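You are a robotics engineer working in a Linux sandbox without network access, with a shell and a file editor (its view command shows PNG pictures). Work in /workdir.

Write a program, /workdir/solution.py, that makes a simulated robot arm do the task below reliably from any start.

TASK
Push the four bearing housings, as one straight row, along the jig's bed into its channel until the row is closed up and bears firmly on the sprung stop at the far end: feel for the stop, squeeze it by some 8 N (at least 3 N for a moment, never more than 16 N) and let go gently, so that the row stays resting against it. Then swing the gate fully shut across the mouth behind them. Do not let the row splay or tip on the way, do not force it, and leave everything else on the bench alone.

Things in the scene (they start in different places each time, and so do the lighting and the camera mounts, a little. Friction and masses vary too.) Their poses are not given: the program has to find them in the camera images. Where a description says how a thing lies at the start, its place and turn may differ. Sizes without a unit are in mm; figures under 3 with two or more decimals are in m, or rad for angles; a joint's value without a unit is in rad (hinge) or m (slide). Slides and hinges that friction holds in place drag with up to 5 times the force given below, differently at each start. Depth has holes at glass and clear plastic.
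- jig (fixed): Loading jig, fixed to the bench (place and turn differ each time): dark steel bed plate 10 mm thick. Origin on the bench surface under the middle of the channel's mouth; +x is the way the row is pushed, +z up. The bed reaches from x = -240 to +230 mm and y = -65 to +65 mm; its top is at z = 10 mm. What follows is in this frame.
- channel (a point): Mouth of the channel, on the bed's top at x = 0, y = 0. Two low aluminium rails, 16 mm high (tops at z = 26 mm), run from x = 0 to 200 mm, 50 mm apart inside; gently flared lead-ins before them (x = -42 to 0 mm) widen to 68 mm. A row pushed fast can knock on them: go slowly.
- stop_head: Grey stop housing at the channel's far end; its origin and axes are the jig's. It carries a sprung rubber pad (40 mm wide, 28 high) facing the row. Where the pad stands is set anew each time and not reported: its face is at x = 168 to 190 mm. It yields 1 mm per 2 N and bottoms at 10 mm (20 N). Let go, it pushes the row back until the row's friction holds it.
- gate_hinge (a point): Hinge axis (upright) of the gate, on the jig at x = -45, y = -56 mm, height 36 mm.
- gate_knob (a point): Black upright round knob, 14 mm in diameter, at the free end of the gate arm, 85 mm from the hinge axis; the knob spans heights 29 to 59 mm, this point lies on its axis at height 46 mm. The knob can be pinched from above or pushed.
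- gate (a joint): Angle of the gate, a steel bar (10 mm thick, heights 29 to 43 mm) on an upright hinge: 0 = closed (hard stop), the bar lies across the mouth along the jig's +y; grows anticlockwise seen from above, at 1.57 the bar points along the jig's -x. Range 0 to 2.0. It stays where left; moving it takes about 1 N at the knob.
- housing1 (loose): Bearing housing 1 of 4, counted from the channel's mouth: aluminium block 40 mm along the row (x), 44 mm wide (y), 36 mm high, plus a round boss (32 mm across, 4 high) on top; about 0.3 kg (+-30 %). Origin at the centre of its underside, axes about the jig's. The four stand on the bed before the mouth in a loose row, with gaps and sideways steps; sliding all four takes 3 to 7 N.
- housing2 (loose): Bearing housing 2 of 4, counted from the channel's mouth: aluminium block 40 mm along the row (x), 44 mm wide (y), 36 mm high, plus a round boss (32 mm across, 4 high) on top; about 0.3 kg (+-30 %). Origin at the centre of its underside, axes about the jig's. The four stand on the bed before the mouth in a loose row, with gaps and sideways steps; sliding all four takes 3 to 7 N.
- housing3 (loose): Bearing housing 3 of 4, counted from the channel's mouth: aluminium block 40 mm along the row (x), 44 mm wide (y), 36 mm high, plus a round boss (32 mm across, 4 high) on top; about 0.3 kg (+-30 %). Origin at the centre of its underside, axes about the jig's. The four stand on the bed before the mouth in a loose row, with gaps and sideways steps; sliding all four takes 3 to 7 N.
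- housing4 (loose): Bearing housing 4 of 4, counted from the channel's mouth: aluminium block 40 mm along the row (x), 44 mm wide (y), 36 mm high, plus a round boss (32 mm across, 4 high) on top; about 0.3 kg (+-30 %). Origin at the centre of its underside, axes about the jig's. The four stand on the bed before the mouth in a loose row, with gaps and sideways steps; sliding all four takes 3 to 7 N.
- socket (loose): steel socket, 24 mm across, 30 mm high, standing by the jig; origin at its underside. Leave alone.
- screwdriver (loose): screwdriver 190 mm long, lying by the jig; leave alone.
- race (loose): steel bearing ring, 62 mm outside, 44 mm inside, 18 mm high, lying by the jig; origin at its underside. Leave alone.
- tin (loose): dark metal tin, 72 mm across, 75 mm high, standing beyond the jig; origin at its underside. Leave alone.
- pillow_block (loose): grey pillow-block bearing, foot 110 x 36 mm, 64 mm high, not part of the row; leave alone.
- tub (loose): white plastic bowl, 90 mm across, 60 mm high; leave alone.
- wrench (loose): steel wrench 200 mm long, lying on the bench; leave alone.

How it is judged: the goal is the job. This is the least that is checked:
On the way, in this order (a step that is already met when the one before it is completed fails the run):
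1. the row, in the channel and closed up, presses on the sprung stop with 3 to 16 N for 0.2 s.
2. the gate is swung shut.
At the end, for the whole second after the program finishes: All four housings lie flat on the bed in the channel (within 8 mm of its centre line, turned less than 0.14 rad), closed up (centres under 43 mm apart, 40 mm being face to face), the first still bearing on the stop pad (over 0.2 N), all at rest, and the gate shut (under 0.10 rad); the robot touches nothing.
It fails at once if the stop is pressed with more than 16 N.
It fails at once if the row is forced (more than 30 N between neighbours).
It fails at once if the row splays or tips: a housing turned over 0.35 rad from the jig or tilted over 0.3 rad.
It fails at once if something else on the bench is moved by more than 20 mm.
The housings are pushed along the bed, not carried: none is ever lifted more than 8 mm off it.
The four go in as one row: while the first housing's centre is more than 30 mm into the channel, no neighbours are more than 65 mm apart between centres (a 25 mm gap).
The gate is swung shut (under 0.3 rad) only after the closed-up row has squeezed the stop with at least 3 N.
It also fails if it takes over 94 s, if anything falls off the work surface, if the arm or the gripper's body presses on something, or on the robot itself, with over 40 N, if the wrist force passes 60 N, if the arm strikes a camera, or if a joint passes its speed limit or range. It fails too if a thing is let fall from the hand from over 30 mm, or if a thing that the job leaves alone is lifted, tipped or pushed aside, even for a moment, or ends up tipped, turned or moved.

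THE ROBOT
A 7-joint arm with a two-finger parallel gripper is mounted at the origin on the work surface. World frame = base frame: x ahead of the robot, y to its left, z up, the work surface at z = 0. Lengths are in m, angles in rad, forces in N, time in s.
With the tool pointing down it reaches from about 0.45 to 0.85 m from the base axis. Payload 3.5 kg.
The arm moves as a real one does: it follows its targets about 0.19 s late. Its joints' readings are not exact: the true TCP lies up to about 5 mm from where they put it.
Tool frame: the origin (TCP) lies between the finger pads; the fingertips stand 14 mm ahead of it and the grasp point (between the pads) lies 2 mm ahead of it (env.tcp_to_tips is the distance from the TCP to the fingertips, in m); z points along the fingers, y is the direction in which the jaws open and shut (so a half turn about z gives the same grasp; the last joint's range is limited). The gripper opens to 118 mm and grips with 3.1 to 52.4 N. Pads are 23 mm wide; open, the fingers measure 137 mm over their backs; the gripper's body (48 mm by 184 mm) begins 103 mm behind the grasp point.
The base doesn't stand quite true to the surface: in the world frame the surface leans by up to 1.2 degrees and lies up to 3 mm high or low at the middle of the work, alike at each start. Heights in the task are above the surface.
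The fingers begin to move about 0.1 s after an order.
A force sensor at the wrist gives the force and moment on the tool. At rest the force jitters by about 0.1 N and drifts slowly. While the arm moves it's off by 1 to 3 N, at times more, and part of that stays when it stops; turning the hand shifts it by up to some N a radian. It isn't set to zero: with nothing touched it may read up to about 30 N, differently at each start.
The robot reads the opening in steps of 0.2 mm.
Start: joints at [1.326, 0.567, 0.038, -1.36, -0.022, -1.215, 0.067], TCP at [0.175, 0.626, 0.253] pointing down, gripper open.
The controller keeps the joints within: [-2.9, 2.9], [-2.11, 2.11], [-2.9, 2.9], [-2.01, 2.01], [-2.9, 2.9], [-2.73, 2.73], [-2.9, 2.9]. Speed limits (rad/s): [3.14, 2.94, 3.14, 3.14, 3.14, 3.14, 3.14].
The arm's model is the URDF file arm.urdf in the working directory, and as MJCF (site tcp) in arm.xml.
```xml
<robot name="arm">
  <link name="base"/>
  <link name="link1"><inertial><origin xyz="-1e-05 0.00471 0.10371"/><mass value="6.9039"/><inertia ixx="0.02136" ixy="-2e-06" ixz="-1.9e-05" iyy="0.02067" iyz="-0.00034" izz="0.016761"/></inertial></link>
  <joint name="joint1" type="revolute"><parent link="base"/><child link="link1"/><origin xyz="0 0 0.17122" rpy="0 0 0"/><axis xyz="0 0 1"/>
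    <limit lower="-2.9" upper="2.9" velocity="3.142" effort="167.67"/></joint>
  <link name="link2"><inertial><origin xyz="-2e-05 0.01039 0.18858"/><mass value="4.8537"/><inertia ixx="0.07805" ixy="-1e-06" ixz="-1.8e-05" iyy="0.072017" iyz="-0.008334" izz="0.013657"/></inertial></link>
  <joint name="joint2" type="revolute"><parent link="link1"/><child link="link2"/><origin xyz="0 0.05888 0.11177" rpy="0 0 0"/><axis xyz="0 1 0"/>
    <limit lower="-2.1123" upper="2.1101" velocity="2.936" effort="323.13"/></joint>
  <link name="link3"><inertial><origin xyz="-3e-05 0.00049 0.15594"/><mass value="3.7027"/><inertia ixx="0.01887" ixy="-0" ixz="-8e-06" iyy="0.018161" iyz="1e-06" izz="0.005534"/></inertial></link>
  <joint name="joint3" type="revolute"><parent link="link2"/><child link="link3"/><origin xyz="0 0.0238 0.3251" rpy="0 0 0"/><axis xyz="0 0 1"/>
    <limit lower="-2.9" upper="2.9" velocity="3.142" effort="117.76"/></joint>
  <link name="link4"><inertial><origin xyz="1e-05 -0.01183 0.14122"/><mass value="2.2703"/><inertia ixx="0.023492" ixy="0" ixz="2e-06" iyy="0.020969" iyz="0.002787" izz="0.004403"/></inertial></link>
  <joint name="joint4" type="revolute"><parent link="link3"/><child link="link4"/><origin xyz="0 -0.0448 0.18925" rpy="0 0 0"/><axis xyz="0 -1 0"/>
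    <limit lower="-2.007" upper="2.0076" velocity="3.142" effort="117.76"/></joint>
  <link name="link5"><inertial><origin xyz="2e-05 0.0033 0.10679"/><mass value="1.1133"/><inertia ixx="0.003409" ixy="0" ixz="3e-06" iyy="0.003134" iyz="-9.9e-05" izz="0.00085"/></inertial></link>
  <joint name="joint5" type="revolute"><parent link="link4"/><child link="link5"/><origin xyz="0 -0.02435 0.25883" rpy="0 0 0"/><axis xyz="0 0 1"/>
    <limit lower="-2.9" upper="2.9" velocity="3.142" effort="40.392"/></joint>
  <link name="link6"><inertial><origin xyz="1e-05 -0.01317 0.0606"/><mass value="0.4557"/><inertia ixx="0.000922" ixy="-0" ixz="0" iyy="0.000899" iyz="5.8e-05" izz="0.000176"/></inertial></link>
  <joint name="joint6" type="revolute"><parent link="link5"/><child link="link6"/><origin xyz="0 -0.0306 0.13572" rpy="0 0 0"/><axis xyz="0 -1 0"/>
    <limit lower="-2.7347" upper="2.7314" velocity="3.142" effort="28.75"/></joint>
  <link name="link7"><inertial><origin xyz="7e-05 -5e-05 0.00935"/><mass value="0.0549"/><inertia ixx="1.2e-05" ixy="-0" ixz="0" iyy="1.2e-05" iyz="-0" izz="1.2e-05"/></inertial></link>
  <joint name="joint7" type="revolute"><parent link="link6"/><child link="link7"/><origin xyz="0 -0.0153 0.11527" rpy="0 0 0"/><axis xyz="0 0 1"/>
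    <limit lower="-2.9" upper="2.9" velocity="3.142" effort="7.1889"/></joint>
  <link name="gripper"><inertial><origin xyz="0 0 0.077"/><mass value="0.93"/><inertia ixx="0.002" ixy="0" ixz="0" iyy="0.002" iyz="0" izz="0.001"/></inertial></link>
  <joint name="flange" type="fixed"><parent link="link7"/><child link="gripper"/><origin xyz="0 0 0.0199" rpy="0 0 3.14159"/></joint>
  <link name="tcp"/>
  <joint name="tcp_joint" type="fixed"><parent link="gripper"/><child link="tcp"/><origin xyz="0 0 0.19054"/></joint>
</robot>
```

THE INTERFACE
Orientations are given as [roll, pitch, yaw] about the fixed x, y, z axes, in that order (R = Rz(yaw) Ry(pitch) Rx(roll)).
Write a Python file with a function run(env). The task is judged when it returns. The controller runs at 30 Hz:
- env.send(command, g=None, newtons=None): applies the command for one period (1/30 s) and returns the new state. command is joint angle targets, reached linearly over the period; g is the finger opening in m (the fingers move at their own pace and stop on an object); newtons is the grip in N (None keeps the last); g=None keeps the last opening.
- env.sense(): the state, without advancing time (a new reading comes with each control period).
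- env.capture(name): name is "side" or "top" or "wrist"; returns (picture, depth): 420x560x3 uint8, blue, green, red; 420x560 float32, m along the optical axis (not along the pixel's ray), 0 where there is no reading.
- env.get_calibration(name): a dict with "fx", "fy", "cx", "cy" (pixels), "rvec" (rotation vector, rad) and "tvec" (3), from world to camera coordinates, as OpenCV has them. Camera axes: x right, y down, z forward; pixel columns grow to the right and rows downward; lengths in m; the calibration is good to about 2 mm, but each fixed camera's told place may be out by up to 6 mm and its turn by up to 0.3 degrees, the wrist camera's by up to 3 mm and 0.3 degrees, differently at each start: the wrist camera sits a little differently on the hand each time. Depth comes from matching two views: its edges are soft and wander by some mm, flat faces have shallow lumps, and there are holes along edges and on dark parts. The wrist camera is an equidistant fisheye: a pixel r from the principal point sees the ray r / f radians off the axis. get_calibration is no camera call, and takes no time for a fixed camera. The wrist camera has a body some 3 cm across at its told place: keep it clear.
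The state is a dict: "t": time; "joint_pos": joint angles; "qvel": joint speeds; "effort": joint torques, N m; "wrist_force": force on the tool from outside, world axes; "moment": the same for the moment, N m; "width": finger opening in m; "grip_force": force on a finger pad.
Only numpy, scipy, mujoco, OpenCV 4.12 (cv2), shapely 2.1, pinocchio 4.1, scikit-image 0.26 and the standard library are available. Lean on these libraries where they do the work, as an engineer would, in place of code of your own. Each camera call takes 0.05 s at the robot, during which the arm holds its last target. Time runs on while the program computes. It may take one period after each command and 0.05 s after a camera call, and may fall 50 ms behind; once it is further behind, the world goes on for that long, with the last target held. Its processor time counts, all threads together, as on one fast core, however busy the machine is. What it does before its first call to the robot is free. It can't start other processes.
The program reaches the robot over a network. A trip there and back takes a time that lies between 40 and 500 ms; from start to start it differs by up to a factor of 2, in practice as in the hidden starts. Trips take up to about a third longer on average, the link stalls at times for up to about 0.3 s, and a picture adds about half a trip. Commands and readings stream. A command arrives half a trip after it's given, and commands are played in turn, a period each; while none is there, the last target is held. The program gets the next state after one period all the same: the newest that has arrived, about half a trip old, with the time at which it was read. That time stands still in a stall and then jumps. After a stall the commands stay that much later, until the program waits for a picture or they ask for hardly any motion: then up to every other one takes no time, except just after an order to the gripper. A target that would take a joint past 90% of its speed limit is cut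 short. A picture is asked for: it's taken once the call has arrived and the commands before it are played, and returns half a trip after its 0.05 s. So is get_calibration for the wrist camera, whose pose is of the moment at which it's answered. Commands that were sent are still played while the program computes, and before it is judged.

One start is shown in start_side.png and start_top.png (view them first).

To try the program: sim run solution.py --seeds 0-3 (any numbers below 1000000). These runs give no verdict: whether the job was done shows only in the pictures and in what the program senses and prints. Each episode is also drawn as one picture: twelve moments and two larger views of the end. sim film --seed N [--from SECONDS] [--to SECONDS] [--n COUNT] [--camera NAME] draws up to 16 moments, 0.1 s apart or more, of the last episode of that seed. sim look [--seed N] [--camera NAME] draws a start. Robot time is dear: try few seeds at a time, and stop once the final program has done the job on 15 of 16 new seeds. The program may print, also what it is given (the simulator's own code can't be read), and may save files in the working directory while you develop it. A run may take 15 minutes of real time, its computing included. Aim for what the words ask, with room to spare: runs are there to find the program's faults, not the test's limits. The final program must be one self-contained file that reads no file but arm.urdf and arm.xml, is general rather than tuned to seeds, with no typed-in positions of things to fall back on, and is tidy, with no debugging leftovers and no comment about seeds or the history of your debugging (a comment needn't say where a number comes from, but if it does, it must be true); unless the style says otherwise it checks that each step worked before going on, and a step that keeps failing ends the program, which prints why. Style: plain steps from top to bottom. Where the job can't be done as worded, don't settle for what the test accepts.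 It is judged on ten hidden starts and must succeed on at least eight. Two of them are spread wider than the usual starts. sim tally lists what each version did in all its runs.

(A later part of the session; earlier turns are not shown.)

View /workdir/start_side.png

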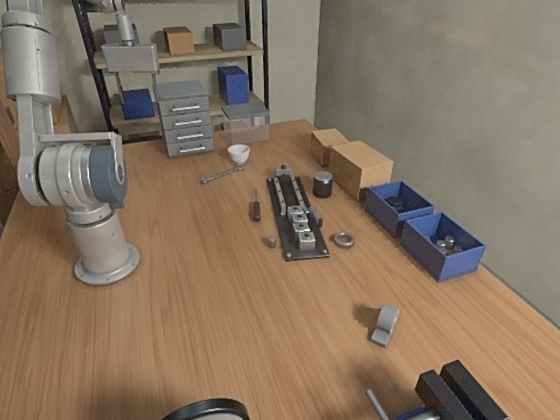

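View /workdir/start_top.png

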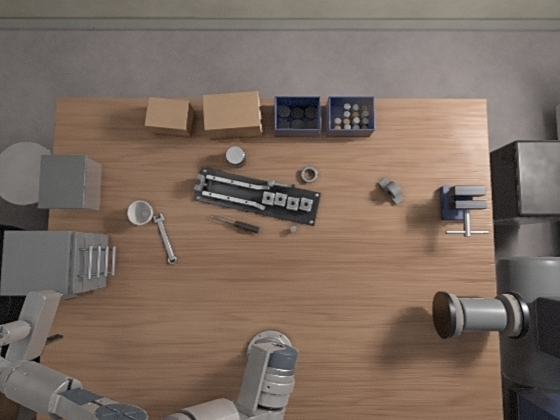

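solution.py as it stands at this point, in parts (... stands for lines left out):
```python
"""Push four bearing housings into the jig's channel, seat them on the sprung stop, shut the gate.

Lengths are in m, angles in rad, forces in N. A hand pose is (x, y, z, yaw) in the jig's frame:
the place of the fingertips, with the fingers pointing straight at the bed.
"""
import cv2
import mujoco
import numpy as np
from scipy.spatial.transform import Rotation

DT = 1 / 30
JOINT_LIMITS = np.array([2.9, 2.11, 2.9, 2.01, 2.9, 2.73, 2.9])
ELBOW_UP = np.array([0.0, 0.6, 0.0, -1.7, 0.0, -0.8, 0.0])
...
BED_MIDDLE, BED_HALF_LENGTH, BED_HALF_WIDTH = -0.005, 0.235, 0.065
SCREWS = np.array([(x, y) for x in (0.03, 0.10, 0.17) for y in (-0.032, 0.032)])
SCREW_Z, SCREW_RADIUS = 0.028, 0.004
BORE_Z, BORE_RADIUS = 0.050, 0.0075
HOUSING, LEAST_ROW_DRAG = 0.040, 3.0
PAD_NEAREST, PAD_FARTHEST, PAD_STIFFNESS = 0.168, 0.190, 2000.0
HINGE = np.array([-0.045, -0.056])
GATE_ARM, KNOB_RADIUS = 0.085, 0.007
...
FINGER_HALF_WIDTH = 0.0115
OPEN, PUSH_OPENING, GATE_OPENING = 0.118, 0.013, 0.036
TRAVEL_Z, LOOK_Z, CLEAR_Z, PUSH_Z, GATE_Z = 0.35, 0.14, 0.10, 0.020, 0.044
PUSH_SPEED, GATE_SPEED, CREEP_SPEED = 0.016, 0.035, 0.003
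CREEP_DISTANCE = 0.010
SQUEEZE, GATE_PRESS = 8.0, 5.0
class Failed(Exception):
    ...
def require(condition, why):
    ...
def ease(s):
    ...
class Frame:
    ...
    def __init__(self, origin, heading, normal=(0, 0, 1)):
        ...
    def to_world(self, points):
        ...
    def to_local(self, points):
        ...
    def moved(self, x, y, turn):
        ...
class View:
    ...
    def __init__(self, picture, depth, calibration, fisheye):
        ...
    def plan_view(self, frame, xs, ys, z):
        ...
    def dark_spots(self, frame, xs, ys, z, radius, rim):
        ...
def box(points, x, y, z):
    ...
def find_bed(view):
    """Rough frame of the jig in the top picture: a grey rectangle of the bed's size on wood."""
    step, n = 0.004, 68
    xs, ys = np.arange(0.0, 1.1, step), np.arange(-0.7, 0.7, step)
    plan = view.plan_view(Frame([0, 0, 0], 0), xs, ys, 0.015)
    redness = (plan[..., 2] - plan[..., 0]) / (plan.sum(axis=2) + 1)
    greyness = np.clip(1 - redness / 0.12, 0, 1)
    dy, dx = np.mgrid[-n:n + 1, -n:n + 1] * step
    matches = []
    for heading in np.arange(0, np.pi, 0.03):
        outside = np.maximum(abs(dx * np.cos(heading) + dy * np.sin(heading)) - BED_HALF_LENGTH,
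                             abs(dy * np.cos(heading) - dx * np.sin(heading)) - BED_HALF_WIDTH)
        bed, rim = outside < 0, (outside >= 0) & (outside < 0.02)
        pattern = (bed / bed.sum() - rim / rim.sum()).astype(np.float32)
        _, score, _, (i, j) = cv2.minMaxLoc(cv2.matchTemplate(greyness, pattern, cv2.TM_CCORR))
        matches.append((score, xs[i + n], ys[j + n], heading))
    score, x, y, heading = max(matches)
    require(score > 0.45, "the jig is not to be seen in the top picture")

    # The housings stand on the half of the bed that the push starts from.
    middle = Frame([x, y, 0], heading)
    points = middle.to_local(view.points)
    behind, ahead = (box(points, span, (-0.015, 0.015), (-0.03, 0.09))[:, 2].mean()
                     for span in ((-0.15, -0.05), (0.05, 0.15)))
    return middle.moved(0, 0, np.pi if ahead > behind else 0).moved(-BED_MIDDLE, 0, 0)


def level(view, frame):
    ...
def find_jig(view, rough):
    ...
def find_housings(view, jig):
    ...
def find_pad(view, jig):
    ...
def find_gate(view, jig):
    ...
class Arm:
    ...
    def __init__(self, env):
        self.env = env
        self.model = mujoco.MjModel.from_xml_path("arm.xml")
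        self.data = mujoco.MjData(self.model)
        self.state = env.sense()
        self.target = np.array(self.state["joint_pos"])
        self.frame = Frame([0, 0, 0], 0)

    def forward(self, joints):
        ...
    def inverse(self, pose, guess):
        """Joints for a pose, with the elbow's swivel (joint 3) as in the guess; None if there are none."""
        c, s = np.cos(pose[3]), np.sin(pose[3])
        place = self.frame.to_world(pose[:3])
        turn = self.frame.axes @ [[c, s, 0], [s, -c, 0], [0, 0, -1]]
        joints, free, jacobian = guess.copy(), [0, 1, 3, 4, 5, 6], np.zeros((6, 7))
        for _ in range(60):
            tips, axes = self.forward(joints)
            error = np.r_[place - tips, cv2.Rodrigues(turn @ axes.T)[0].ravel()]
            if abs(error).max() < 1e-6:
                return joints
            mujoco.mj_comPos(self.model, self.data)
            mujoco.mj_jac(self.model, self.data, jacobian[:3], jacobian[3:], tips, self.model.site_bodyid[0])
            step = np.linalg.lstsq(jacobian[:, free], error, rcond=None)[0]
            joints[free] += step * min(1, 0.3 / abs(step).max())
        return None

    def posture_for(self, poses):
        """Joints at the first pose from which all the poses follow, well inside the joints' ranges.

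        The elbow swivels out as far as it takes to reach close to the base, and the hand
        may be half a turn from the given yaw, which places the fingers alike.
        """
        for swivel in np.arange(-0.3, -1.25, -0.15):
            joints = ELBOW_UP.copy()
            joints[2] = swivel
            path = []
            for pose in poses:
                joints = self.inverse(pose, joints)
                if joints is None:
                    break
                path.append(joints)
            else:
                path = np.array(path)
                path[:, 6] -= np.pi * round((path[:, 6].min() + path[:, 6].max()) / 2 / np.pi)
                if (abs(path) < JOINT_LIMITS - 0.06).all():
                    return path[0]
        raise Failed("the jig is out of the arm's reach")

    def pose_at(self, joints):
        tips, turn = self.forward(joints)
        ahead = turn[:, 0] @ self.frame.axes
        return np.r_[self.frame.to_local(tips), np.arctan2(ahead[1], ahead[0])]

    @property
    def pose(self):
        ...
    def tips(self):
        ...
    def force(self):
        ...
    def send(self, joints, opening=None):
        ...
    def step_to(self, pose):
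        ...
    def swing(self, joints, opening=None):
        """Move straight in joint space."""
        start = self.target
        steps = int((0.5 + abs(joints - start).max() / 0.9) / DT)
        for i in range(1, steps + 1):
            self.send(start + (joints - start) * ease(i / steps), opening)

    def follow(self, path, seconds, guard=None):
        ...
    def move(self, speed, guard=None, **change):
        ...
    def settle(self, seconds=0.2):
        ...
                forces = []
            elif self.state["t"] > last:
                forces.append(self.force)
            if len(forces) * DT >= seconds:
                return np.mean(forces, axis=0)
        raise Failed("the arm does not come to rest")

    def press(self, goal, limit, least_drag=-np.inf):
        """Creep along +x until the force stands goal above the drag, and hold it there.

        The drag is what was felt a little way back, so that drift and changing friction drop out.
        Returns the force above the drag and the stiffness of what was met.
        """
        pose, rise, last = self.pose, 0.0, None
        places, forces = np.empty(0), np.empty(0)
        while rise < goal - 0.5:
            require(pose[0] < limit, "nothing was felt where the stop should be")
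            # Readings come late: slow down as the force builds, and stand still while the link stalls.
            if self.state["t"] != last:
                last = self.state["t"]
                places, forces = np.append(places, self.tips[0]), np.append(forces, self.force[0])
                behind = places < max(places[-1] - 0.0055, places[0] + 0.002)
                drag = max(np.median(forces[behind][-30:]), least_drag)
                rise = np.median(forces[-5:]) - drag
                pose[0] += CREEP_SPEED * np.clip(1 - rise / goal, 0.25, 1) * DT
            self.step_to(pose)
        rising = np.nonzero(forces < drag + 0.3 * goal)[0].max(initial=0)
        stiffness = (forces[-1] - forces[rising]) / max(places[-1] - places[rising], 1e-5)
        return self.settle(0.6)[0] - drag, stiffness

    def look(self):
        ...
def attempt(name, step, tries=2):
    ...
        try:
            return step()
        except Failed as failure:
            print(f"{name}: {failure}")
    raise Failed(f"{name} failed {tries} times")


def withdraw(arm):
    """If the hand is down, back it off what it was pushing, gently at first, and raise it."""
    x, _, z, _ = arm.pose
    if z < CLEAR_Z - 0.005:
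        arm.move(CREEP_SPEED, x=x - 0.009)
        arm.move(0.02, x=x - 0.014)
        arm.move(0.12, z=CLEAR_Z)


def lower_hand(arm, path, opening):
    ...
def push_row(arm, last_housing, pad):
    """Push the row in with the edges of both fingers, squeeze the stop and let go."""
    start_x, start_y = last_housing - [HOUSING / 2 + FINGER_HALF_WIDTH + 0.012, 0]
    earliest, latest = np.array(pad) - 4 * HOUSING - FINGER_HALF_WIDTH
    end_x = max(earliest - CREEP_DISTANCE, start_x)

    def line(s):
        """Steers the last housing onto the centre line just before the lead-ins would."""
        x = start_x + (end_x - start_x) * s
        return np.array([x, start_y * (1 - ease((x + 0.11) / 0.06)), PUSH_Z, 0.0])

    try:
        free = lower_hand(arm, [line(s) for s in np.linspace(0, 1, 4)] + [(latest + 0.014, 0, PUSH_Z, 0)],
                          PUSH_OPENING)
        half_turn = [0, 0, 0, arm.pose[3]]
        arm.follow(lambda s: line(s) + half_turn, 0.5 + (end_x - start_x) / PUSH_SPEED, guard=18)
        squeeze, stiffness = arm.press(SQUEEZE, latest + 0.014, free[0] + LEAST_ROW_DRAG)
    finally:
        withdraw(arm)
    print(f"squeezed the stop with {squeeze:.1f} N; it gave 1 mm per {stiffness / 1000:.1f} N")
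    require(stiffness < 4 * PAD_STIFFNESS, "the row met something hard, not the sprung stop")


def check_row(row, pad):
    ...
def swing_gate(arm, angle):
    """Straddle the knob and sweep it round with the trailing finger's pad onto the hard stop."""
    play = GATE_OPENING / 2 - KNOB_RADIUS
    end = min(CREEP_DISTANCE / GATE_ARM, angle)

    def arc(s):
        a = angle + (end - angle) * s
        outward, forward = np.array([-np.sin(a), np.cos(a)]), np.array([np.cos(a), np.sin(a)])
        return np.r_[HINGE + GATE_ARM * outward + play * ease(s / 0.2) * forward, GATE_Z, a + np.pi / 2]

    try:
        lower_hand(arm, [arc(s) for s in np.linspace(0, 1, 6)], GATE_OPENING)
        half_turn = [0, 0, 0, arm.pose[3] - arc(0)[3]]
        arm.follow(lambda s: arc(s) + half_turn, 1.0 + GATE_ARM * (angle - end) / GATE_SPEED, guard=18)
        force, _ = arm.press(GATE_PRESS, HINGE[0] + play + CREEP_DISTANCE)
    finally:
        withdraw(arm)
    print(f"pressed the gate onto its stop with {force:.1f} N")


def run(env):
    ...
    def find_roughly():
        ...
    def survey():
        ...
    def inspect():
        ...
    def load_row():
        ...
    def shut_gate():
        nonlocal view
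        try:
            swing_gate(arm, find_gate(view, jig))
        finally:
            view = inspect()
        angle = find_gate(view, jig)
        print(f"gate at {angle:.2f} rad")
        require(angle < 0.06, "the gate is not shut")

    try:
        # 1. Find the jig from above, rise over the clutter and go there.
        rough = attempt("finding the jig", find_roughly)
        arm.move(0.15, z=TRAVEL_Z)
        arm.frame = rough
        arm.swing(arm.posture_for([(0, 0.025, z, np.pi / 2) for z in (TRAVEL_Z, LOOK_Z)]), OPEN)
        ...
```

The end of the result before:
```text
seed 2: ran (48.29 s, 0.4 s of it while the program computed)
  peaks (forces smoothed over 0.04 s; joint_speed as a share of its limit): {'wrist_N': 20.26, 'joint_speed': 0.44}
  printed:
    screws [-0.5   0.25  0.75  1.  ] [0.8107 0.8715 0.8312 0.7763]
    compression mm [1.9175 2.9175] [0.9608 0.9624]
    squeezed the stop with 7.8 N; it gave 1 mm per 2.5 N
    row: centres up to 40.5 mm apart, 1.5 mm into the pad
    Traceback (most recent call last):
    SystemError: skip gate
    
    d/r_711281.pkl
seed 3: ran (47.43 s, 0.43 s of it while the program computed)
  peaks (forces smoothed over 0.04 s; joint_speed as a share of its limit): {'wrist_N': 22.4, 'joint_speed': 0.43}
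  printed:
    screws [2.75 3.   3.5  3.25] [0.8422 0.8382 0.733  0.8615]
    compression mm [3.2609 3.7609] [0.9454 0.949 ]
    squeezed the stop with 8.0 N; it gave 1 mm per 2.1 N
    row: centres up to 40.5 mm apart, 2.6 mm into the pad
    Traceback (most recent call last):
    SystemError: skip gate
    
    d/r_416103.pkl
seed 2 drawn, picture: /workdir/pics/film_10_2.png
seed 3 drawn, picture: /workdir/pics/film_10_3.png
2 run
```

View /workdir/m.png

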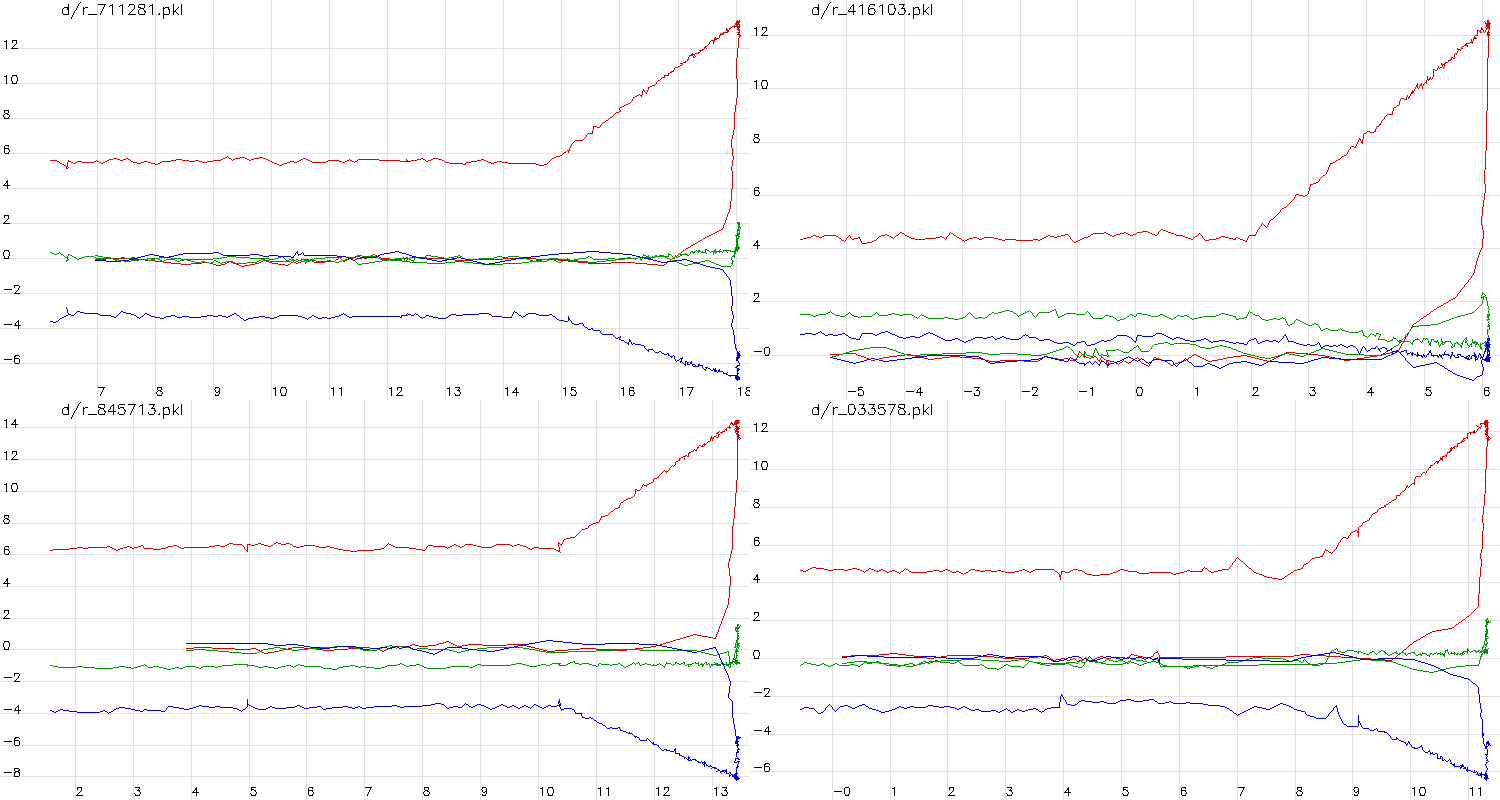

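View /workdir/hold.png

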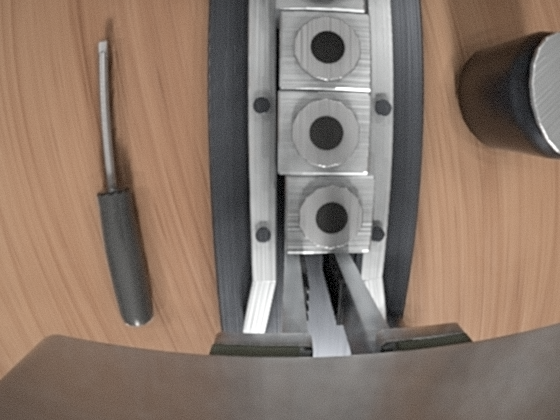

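```bash
cd /workdir; python3 - <<'E'
s=open('solution.py').read()
a=s.index('    def press(');b=s.index('    def look(')
s=s[:a]+'''    def press(self, goal, limit, spring=np.inf, least_drag=-np.inf):
        """Creep along +x until a stop of the given springiness bears the goal force, and hold it there.

        The drag is what was felt a little way back, so that drift and changing friction drop out.
        Friction also grows with the load: a rise steeper than the spring's counts only in part.
        Returns the force on the stop and the stiffness that was felt.
        """
        pose, load, last = self.pose, 0.0, None
        places, forces = np.empty(0), np.empty(0)
        while load < goal - 0.5:
            require(pose[0] < limit, "nothing was felt where the stop should be")
            # Readings come late: slow down as the force builds, and stand still while the link stalls.
            if self.state["t"] != last:
                last = self.state["t"]
                places, forces = np.append(places, self.tips[0]), np.append(forces, self.force[0])
                behind = places < max(places[-1] - 0.0055, places[0] + 0.002)
                drag = max(np.median(forces[behind][-30:]), least_drag)
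                force = np.median(forces[-5:])
                onset = np.nonzero(forces < drag + 0.25 * goal)[0].max(initial=0)
                stiffness = max((force - forces[onset]) / max(places[-1] - places[onset], 1e-5), 1.0)
                share = np.clip(spring / stiffness, 0.75, 1)
                load = share * (force - drag)
                pose[0] += CREEP_SPEED * np.clip(1 - load / goal, 0.3, 1) * DT
            self.step_to(pose)
        return share * (self.settle(0.6)[0] - drag), stiffness

'''+s[b:]
s=s.replace("arm.press(SQUEEZE, latest + 0.014, free[0] + LEAST_ROW_DRAG)","arm.press(SQUEEZE, limit, PAD_STIFFNESS, free[0] + LEAST_ROW_DRAG)")
s=s.replace('''    end_x = max(earliest - CREEP_DISTANCE, start_x)
''','''    end_x, limit = max(earliest - CREEP_DISTANCE, start_x), latest + 0.018
''')
s=s.replace('''[line(s) for s in np.linspace(0, 1, 4)] + [(latest + 0.014, 0, PUSH_Z, 0)],
                          PUSH_OPENING)''','''[*map(line, np.linspace(0, 1, 4)), (limit, 0, PUSH_Z, 0)], PUSH_OPENING)''')
s=s.replace("[arc(s) for s in np.linspace(0, 1, 6)]","[*map(arc, np.linspace(0, 1, 6))]")
s=s.replace('''def withdraw(arm):
    """If the hand is down, back it off what it was pushing, gently at first, and raise it."""''','''def withdraw(arm, speed):
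    """If the hand is down, let go of what it was pushing at the given speed, get clear and rise."""''')
s=s.replace("arm.move(CREEP_SPEED, x=x - 0.009)","arm.move(speed, x=x - 0.009)")
s=s.replace('''        withdraw(arm)
    print(f"squeezed''','''        withdraw(arm, CREEP_SPEED)
    print(f"squeezed''').replace('''        withdraw(arm)
    print(f"pressed''','''        withdraw(arm, GATE_SPEED)
    print(f"pressed''')
open('solution.py','w').write(s)
E
cat > off.py <<'E'
# kinematic dry run of all postures/swings over a wide spread of jig poses
exec(open('solution.py').read())
import itertools
class E:
    tcp_to_tips=.014
    def __init__(s): s.q=np.array([1.326,0.567,0.038,-1.36,-0.022,-1.215,0.067]);s.t=0;s.w=.118;s.L=[]
    def sense(s): return dict(t=s.t,joint_pos=s.q,qvel=np.zeros(7),wrist_force=np.zeros(3),width=s.w)
    def send(s,q,g=None): s.q=q;s.t+=DT;s.w=g or s.w;s.L.append(q);return s.sense()
def fake(s,goal,limit,*a): s.move(.02,x=limit-.004);return 8,2000
Arm.press=fake
print_=print;print=lambda *a:0
for x,y,h in itertools.product([.42,.45,.5,.62],[-.16,0,.22],[1.05,1.57,2.1]):
    e=E();arm=Arm(e)
    try:
        arm.move(.15,z=TRAVEL_Z);n0=len(e.L);arm.frame=Frame([x,y,0],h)
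        arm.swing(arm.posture_for([(0,.025,z,np.pi/2) for z in (TRAVEL_Z,LOOK_Z)]));n1=len(e.L);arm.move(.2,z=LOOK_Z);lk=arm.target;ly=arm.pose[3]
        zs=[];osw=arm.swing
        def sw(q,o=None):
            n=len(e.L);osw(q,o);zs.append(min(arm.forward(k)[0][2]-.07*abs(arm.forward(k)[1][2,1]) for k in e.L[n:]))
        arm.swing=sw
        push_row(arm,np.array([-.2,0]),(.168,.168) if x<.5 else (.19,.19));sw(lk);swing_gate(arm,2.0);sw(lk)
        Q=np.array(e.L);print_(x,y,h,'ok T %.0f lookyaw %.1f minz %.3f first %.3f vmax %.2f q3 %.2f margin %.2f'%(e.t,ly,min(zs),min(arm.forward(k)[0][2] for k in e.L[n0:n1]),abs(np.diff(Q,axis=0)).max()*30,Q[:,2].min(),(JOINT_LIMITS-abs(Q)).min()))
    except Failed as f: print_(x,y,h,'FAIL',f,'%.0f'%e.t)
E
python3 off.py
for s in $(seq 100 139); do cp $(sim look --seed $s --camera top | cut -d' ' -f2) d/top_$s.png; done
cat > tops.py <<'E'
exec(open('solution.py').read().replace('    require(score > 0.45, "the jig is not','    return score,x,y,heading\n    require(score > 0.45, "the jig is not'))
import pickle,glob
o=pickle.load(open('d/p0.pkl','rb'))['top'];R=[];ims=[]
for f in sorted(glob.glob('d/top_*')):
    im=cv2.imread(f);v=View(im,o[1],o[2],False);r=find_bed(v);R.append(r)
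    ims.append(v.plan_view(Frame([r[1],r[2],0],r[3]),np.arange(-.3,.3,.002),np.arange(.16,-.2,-.002),.015).astype(np.uint8))
R=np.array(R);print(R.min(0),R.max(0))
cv2.imwrite('m.png',np.vstack([np.hstack(ims[i:i+5]) for i in range(0,40,5)]))
E
python3 tops.py
```

View /workdir/m.png

```text
0.42 -0.16 1.05 FAIL the jig is out of the arm's reach 33
0.42 -0.16 1.57 ok T 50 lookyaw -1.6 minz 0.100 first 0.350 vmax 1.46 q3 -0.75 margin 0.04
0.42 -0.16 2.1 ok T 51 lookyaw -1.6 minz 0.100 first 0.350 vmax 1.48 q3 -0.90 margin 0.03
0.42 0 1.05 FAIL the jig is out of the arm's reach 5
0.42 0 1.57 FAIL the jig is out of the arm's reach 5
0.42 0 2.1 FAIL the jig is out of the arm's reach 5
0.42 0.22 1.05 FAIL the jig is out of the arm's reach 4
0.42 0.22 1.57 FAIL the jig is out of the arm's reach 4
0.42 0.22 2.1 ok T 49 lookyaw -1.6 minz 0.100 first 0.350 vmax 1.45 q3 -0.75 margin 0.08
0.45 -0.16 1.05 ok T 50 lookyaw -1.6 minz 0.100 first 0.350 vmax 1.45 q3 -0.75 margin 0.06
0.45 -0.16 1.57 ok T 50 lookyaw -1.6 minz 0.100 first 0.350 vmax 1.47 q3 -0.45 margin 0.05
0.45 -0.16 2.1 ok T 51 lookyaw -1.6 minz 0.100 first 0.350 vmax 1.46 q3 -0.60 margin 0.06
0.45 0 1.05 FAIL the jig is out of the arm's reach 4
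0.45 0 1.57 ok T 49 lookyaw -1.6 minz 0.100 first 0.350 vmax 1.43 q3 -1.20 margin 0.07
0.45 0 2.1 ok T 50 lookyaw -1.6 minz 0.100 first 0.350 vmax 1.46 q3 -0.75 margin 0.06
0.45 0.22 1.05 FAIL the jig is out of the arm's reach 4
0.45 0.22 1.57 ok T 48 lookyaw -1.6 minz 0.100 first 0.350 vmax 1.45 q3 -0.75 margin 0.08
0.45 0.22 2.1 ok T 49 lookyaw -1.6 minz 0.100 first 0.350 vmax 1.46 q3 -0.45 margin 0.08
0.5 -0.16 1.05 ok T 50 lookyaw -1.6 minz 0.100 first 0.350 vmax 1.42 q3 -0.30 margin 0.08
0.5 -0.16 1.57 ok T 52 lookyaw -1.6 minz 0.100 first 0.350 vmax 1.47 q3 -0.30 margin 0.13
0.5 -0.16 2.1 ok T 53 lookyaw -1.6 minz 0.100 first 0.350 vmax 1.47 q3 -0.30 margin 0.11
0.5 0 1.05 ok T 50 lookyaw -1.6 minz 0.097 first 0.350 vmax 1.46 q3 -0.90 margin 0.06
0.5 0 1.57 ok T 50 lookyaw -1.6 minz 0.100 first 0.350 vmax 1.42 q3 -0.45 margin 0.07
0.5 0 2.1 ok T 52 lookyaw -1.6 minz 0.100 first 0.350 vmax 1.47 q3 -0.45 margin 0.09
0.5 0.22 1.05 FAIL the jig is out of the arm's reach 4
0.5 0.22 1.57 ok T 50 lookyaw -1.6 minz 0.100 first 0.350 vmax 1.42 q3 -0.30 margin 0.10
0.5 0.22 2.1 ok T 50 lookyaw -1.6 minz 0.100 first 0.350 vmax 1.41 q3 -0.30 margin 0.17
0.62 -0.16 1.05 ok T 50 lookyaw -1.6 minz 0.100 first 0.347 vmax 1.41 q3 -0.30 margin 0.39
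0.62 -0.16 1.57 ok T 50 lookyaw -1.6 minz 0.100 first 0.347 vmax 1.40 q3 -0.30 margin 0.40
0.62 -0.16 2.1 ok T 53 lookyaw -1.6 minz 0.100 first 0.347 vmax 1.47 q3 -0.30 margin 0.44
0.62 0 1.05 ok T 51 lookyaw -1.6 minz 0.100 first 0.348 vmax 1.42 q3 -0.30 margin 0.22
0.62 0 1.57 ok T 50 lookyaw -1.6 minz 0.100 first 0.348 vmax 1.40 q3 -0.30 margin 0.37
0.62 0 2.1 ok T 52 lookyaw -1.6 minz 0.100 first 0.348 vmax 1.46 q3 -0.30 margin 0.40
0.62 0.22 1.05 ok T 51 lookyaw -1.6 minz 0.100 first 0.347 vmax 1.41 q3 -0.30 margin 0.10
0.62 0.22 1.57 ok T 50 lookyaw -1.6 minz 0.100 first 0.347 vmax 1.42 q3 -0.30 margin 0.43
0.62 0.22 2.1 ok T 50 lookyaw -1.6 minz 0.100 first 0.347 vmax 1.39 q3 -0.30 margin 0.46
[ 0.67219508  0.42       -0.116       1.29      ] [0.87708765 0.624      0.18       1.83      ]
```

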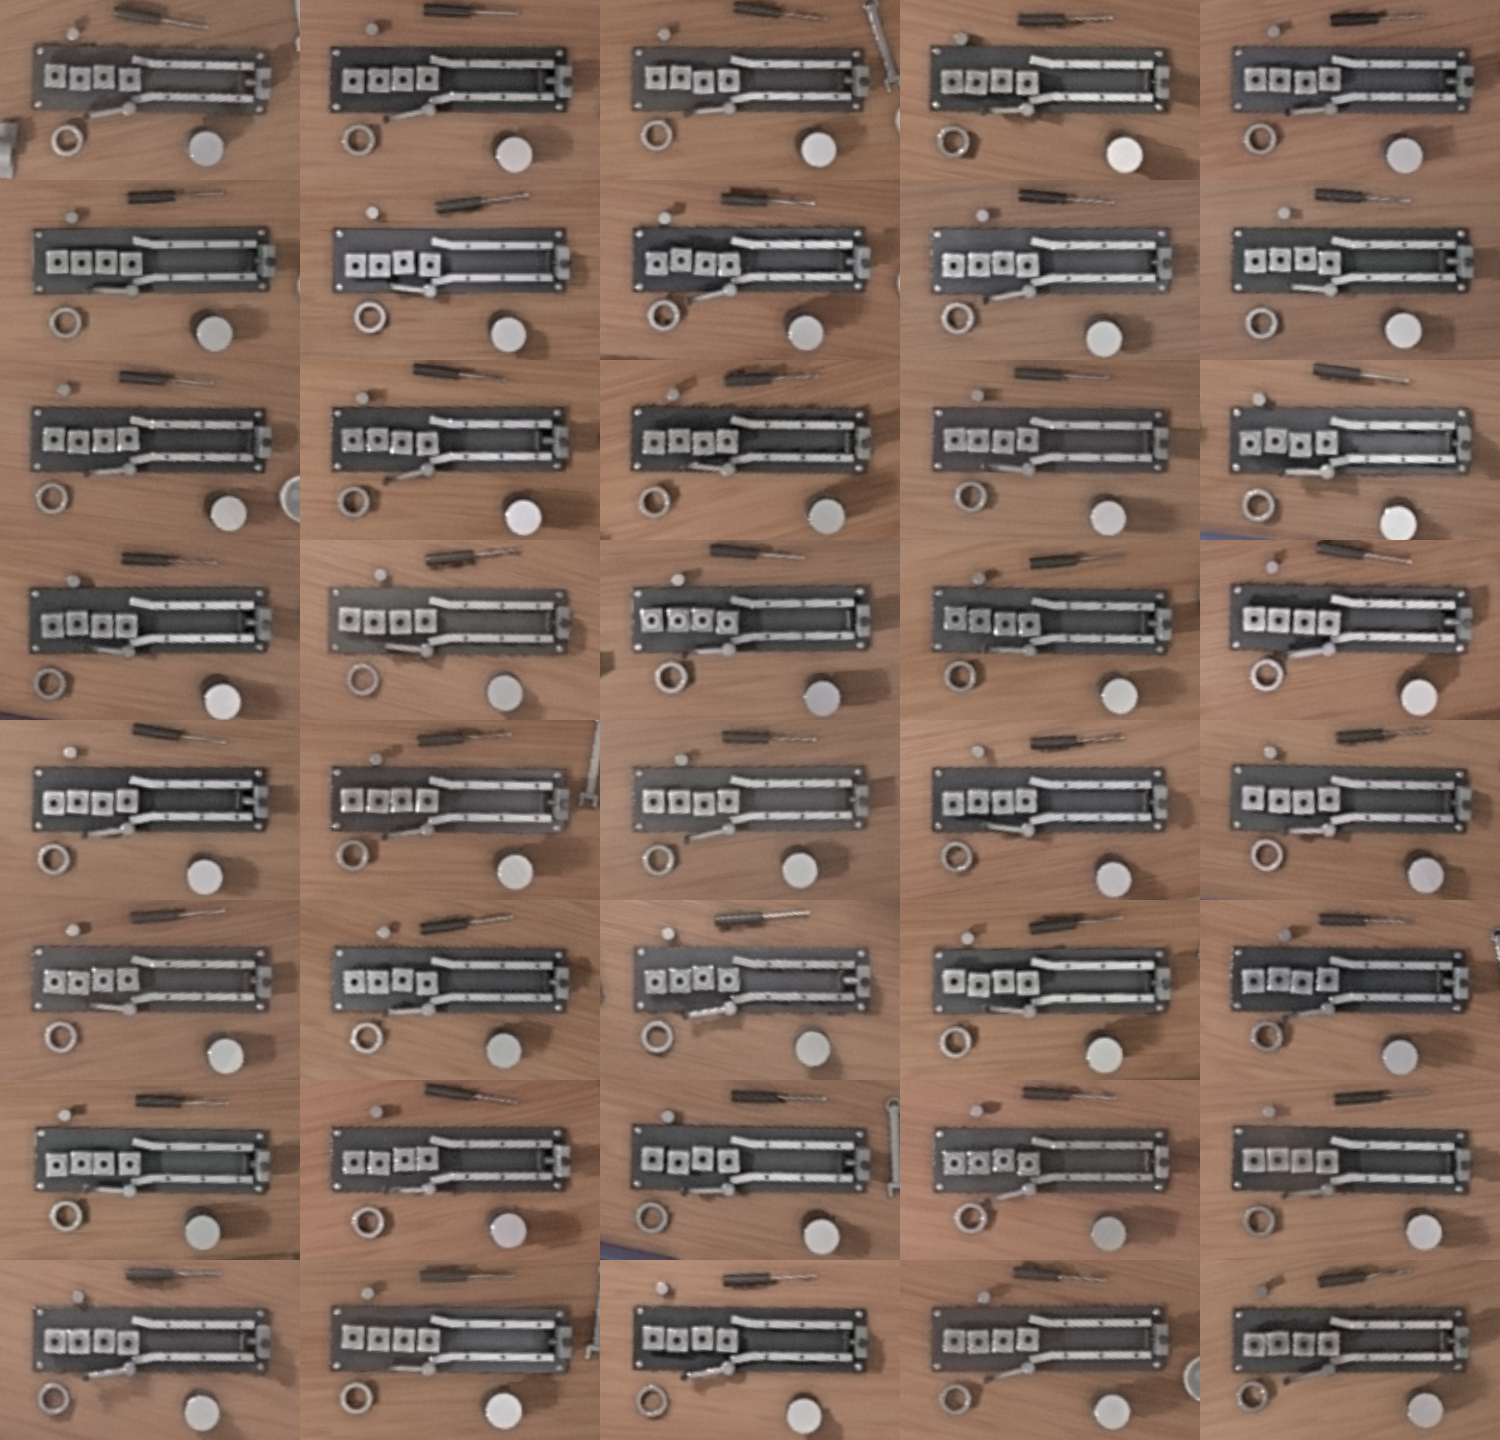

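```bash
cd /workdir; python3 - <<'E'
s=open('solution.py').read()
s=s.replace('''the place of the fingertips, with the fingers pointing straight at the bed.
''','''the place of the fingertips and the turn of the hand, with the fingers pointing down at the bed.
''')
s=s.replace('''        self.frame = Frame([0, 0, 0], 0)

    def forward''','''        self.frame, self.lean = Frame([0, 0, 0], 0), np.eye(3)

    def forward''')
s=s.replace("turn = self.frame.axes @ [[c,","turn = self.frame.axes @ self.lean @ [[c,")
s=s.replace("ahead = turn[:, 0] @ self.frame.axes","ahead = turn[:, 0] @ self.frame.axes @ self.lean")
a=s.index('    def posture_for(');b=s.index('    def pose_at(')
s=s[:a]+'''    def posture_for(self, poses, most_swivel=1.25):
        """Joints at the first pose from which all the poses follow well inside the joints' ranges, or None.

        The elbow swivels out as far as it takes to reach close to the base, and the hand
        may be half a turn from the given yaw, which places the fingers alike.
        """
        for swivel in np.arange(0.3, most_swivel, 0.15):
            joints = ELBOW_UP.copy()
            joints[2] = -swivel
            path = []
            for pose in poses:
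                joints = self.inverse(pose, joints)
                if joints is None:
                    break
                path.append(joints)
            else:
                path = np.array(path)
                path[:, 6] -= np.pi * round((path[:, 6].min() + path[:, 6].max()) / 2 / np.pi)
                if (abs(path) < JOINT_LIMITS - 0.06).all():
                    return path[0]
        return None

    def work_in(self, frame, poses):
        """Take up a frame, leaning the wrist away from the base about its x if the poses are too near."""
        self.frame = frame
        away = np.sign(frame.to_local([0, 0, 0])[1])
        for angle in np.arange(0, 0.31, 0.05):
            self.lean = Rotation.from_euler("x", away * angle).as_matrix()
            if self.posture_for(poses, most_swivel=0.8) is not None:
                return
        raise Failed("the jig is out of the arm's reach")

'''+s[b:]
s=s.replace('''        """Move straight in joint space."""
''','''        """Move straight in joint space."""
        require(joints is not None, "a pose is out of the arm's reach")
''')
s=s.replace('''        arm.frame = rough
''','''        arm.work_in(rough, [(x, 0.03, PUSH_Z, np.pi / 2) for x in (-0.24, -0.12, -0.04, 0.04)])
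''')
open('solution.py','w').write(s)
o=open('off.py').read()
o=o.replace("arm.frame=Frame([x,y,0],h)","arm.work_in(Frame([x,y,0],h),[(x, 0.03, PUSH_Z, np.pi / 2) for x in (-0.24, -0.12, -0.04, 0.04)])").replace("[.42,.45,.5,.62]","[.39,.42,.46,.5,.67]").replace("'ok T","'lean %.2f'%arm.lean[2,1],'ok T")
open('off.py','w').write(o)
E
python3 off.py; cat >> tops.py <<'E'
for i in np.argsort(R[:,1]): print(100+i,R[i].round(2))
E
python3 tops.py | sed -n '2,8p;38,41p'
```

```text
0.39 -0.16 1.05 lean 0.20 ok T 50 lookyaw -1.6 minz 0.086 first 0.350 vmax 1.45 q3 -0.75 margin 0.07
0.39 -0.16 1.57 lean 0.25 ok T 51 lookyaw -1.6 minz 0.083 first 0.350 vmax 1.46 q3 -0.45 margin 0.07
0.39 -0.16 2.1 FAIL the jig is out of the arm's reach 1
0.39 0 1.05 FAIL the jig is out of the arm's reach 1
0.39 0 1.57 lean 0.30 ok T 50 lookyaw -1.6 minz 0.079 first 0.350 vmax 1.45 q3 -0.60 margin 0.06
0.39 0 2.1 FAIL the jig is out of the arm's reach 1
0.39 0.22 1.05 FAIL the jig is out of the arm's reach 1
0.39 0.22 1.57 lean 0.30 ok T 48 lookyaw -1.6 minz 0.079 first 0.348 vmax 1.41 q3 -0.30 margin 0.06
0.39 0.22 2.1 lean 0.10 ok T 49 lookyaw -1.6 minz 0.093 first 0.350 vmax 1.45 q3 -0.75 margin 0.08
0.42 -0.16 1.05 lean 0.10 ok T 49 lookyaw -1.6 minz 0.093 first 0.350 vmax 1.45 q3 -0.75 margin 0.07
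0.42 -0.16 1.57 lean 0.15 ok T 50 lookyaw -1.6 minz 0.090 first 0.350 vmax 1.46 q3 -0.45 margin 0.08
0.42 -0.16 2.1 lean 0.25 ok T 51 lookyaw -1.6 minz 0.083 first 0.350 vmax 1.47 q3 -0.45 margin 0.09
0.42 0 1.05 FAIL the jig is out of the arm's reach 1
0.42 0 1.57 lean 0.20 ok T 50 lookyaw -1.6 minz 0.086 first 0.350 vmax 1.46 q3 -0.60 margin 0.06
0.42 0 2.1 lean 0.30 ok T 50 lookyaw -1.6 minz 0.079 first 0.350 vmax 1.47 q3 -0.30 margin 0.06
0.42 0.22 1.05 FAIL the jig is out of the arm's reach 1
0.42 0.22 1.57 lean 0.20 ok T 48 lookyaw -1.6 minz 0.086 first 0.350 vmax 1.42 q3 -0.30 margin 0.06
0.42 0.22 2.1 lean 0.00 ok T 49 lookyaw -1.6 minz 0.100 first 0.350 vmax 1.45 q3 -0.75 margin 0.08
0.46 -0.16 1.05 lean 0.00 ok T 49 lookyaw -1.6 minz 0.100 first 0.350 vmax 1.44 q3 -0.75 margin 0.08
0.46 -0.16 1.57 lean 0.00 ok T 50 lookyaw -1.6 minz 0.100 first 0.350 vmax 1.46 q3 -0.45 margin 0.07
0.46 -0.16 2.1 lean 0.05 ok T 51 lookyaw -1.6 minz 0.097 first 0.350 vmax 1.47 q3 -0.30 margin 0.07
0.46 0 1.05 lean 0.25 ok T 49 lookyaw -1.6 minz 0.083 first 0.350 vmax 1.41 q3 -0.45 margin 0.07
0.46 0 1.57 lean 0.05 ok T 49 lookyaw -1.6 minz 0.097 first 0.350 vmax 1.44 q3 -0.75 margin 0.08
0.46 0 2.1 lean 0.15 ok T 50 lookyaw -1.6 minz 0.090 first 0.350 vmax 1.47 q3 -0.30 margin 0.07
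0.46 0.22 1.05 FAIL the jig is out of the arm's reach 1
0.46 0.22 1.57 lean 0.05 ok T 48 lookyaw -1.6 minz 0.097 first 0.350 vmax 1.43 q3 -0.45 margin 0.08
0.46 0.22 2.1 lean 0.00 ok T 48 lookyaw -1.6 minz 0.100 first 0.350 vmax 1.42 q3 -0.30 margin 0.07
0.5 -0.16 1.05 lean 0.00 ok T 50 lookyaw -1.6 minz 0.100 first 0.350 vmax 1.42 q3 -0.30 margin 0.08
0.5 -0.16 1.57 lean 0.00 ok T 52 lookyaw -1.6 minz 0.100 first 0.350 vmax 1.47 q3 -0.30 margin 0.13
0.5 -0.16 2.1 lean 0.00 ok T 53 lookyaw -1.6 minz 0.100 first 0.350 vmax 1.47 q3 -0.30 margin 0.11
0.5 0 1.05 lean 0.15 ok T 50 lookyaw -1.6 minz 0.090 first 0.350 vmax 1.41 q3 -0.45 margin 0.09
0.5 0 1.57 lean 0.00 ok T 50 lookyaw -1.6 minz 0.100 first 0.350 vmax 1.42 q3 -0.45 margin 0.07
0.5 0 2.1 lean 0.00 ok T 52 lookyaw -1.6 minz 0.100 first 0.350 vmax 1.47 q3 -0.45 margin 0.09
0.5 0.22 1.05 FAIL the jig is out of the arm's reach 1
0.5 0.22 1.57 lean 0.00 ok T 50 lookyaw -1.6 minz 0.100 first 0.350 vmax 1.42 q3 -0.30 margin 0.10
0.5 0.22 2.1 lean 0.00 ok T 50 lookyaw -1.6 minz 0.100 first 0.350 vmax 1.41 q3 -0.30 margin 0.17
0.67 -0.16 1.05 lean 0.00 ok T 51 lookyaw -1.6 minz 0.100 first 0.347 vmax 1.40 q3 -0.30 margin 0.54
0.67 -0.16 1.57 lean 0.00 ok T 51 lookyaw -1.6 minz 0.100 first 0.347 vmax 1.39 q3 -0.30 margin 0.45
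0.67 -0.16 2.1 lean 0.00 ok T 53 lookyaw -1.6 minz 0.100 first 0.347 vmax 1.48 q3 -0.30 margin 0.59
0.67 0 1.05 lean 0.00 ok T 51 lookyaw -1.6 minz 0.100 first 0.347 vmax 1.42 q3 -0.30 margin 0.35
0.67 0 1.57 lean 0.00 ok T 50 lookyaw -1.6 minz 0.100 first 0.347 vmax 1.40 q3 -0.30 margin 0.52
0.67 0 2.1 lean 0.00 ok T 52 lookyaw -1.6 minz 0.100 first 0.347 vmax 1.47 q3 -0.30 margin 0.55
0.67 0.22 1.05 lean 0.00 ok T 51 lookyaw -1.6 minz 0.100 first 0.347 vmax 1.41 q3 -0.30 margin 0.24
0.67 0.22 1.57 lean 0.00 ok T 50 lookyaw -1.6 minz 0.100 first 0.347 vmax 1.41 q3 -0.30 margin 0.58
0.67 0.22 2.1 lean 0.00 ok T 50 lookyaw -1.6 minz 0.100 first 0.347 vmax 1.40 q3 -0.30 margin 0.48
138 [0.67 0.42 0.11 1.8 ]
110 [0.79 0.43 0.18 1.68]
133 [ 0.72  0.44 -0.1   1.74]
116 [ 0.73  0.44 -0.03  1.83]
127 [ 0.79  0.44 -0.06  1.77]
100 [0.69 0.45 0.02 1.35]
102 [0.73 0.45 0.14 1.47]
130 [ 0.85  0.59 -0.03  1.5 ]
128 [0.84 0.6  0.05 1.5 ]
115 [0.83 0.62 0.12 1.74]
114 [ 0.82  0.62 -0.1   1.65]
```

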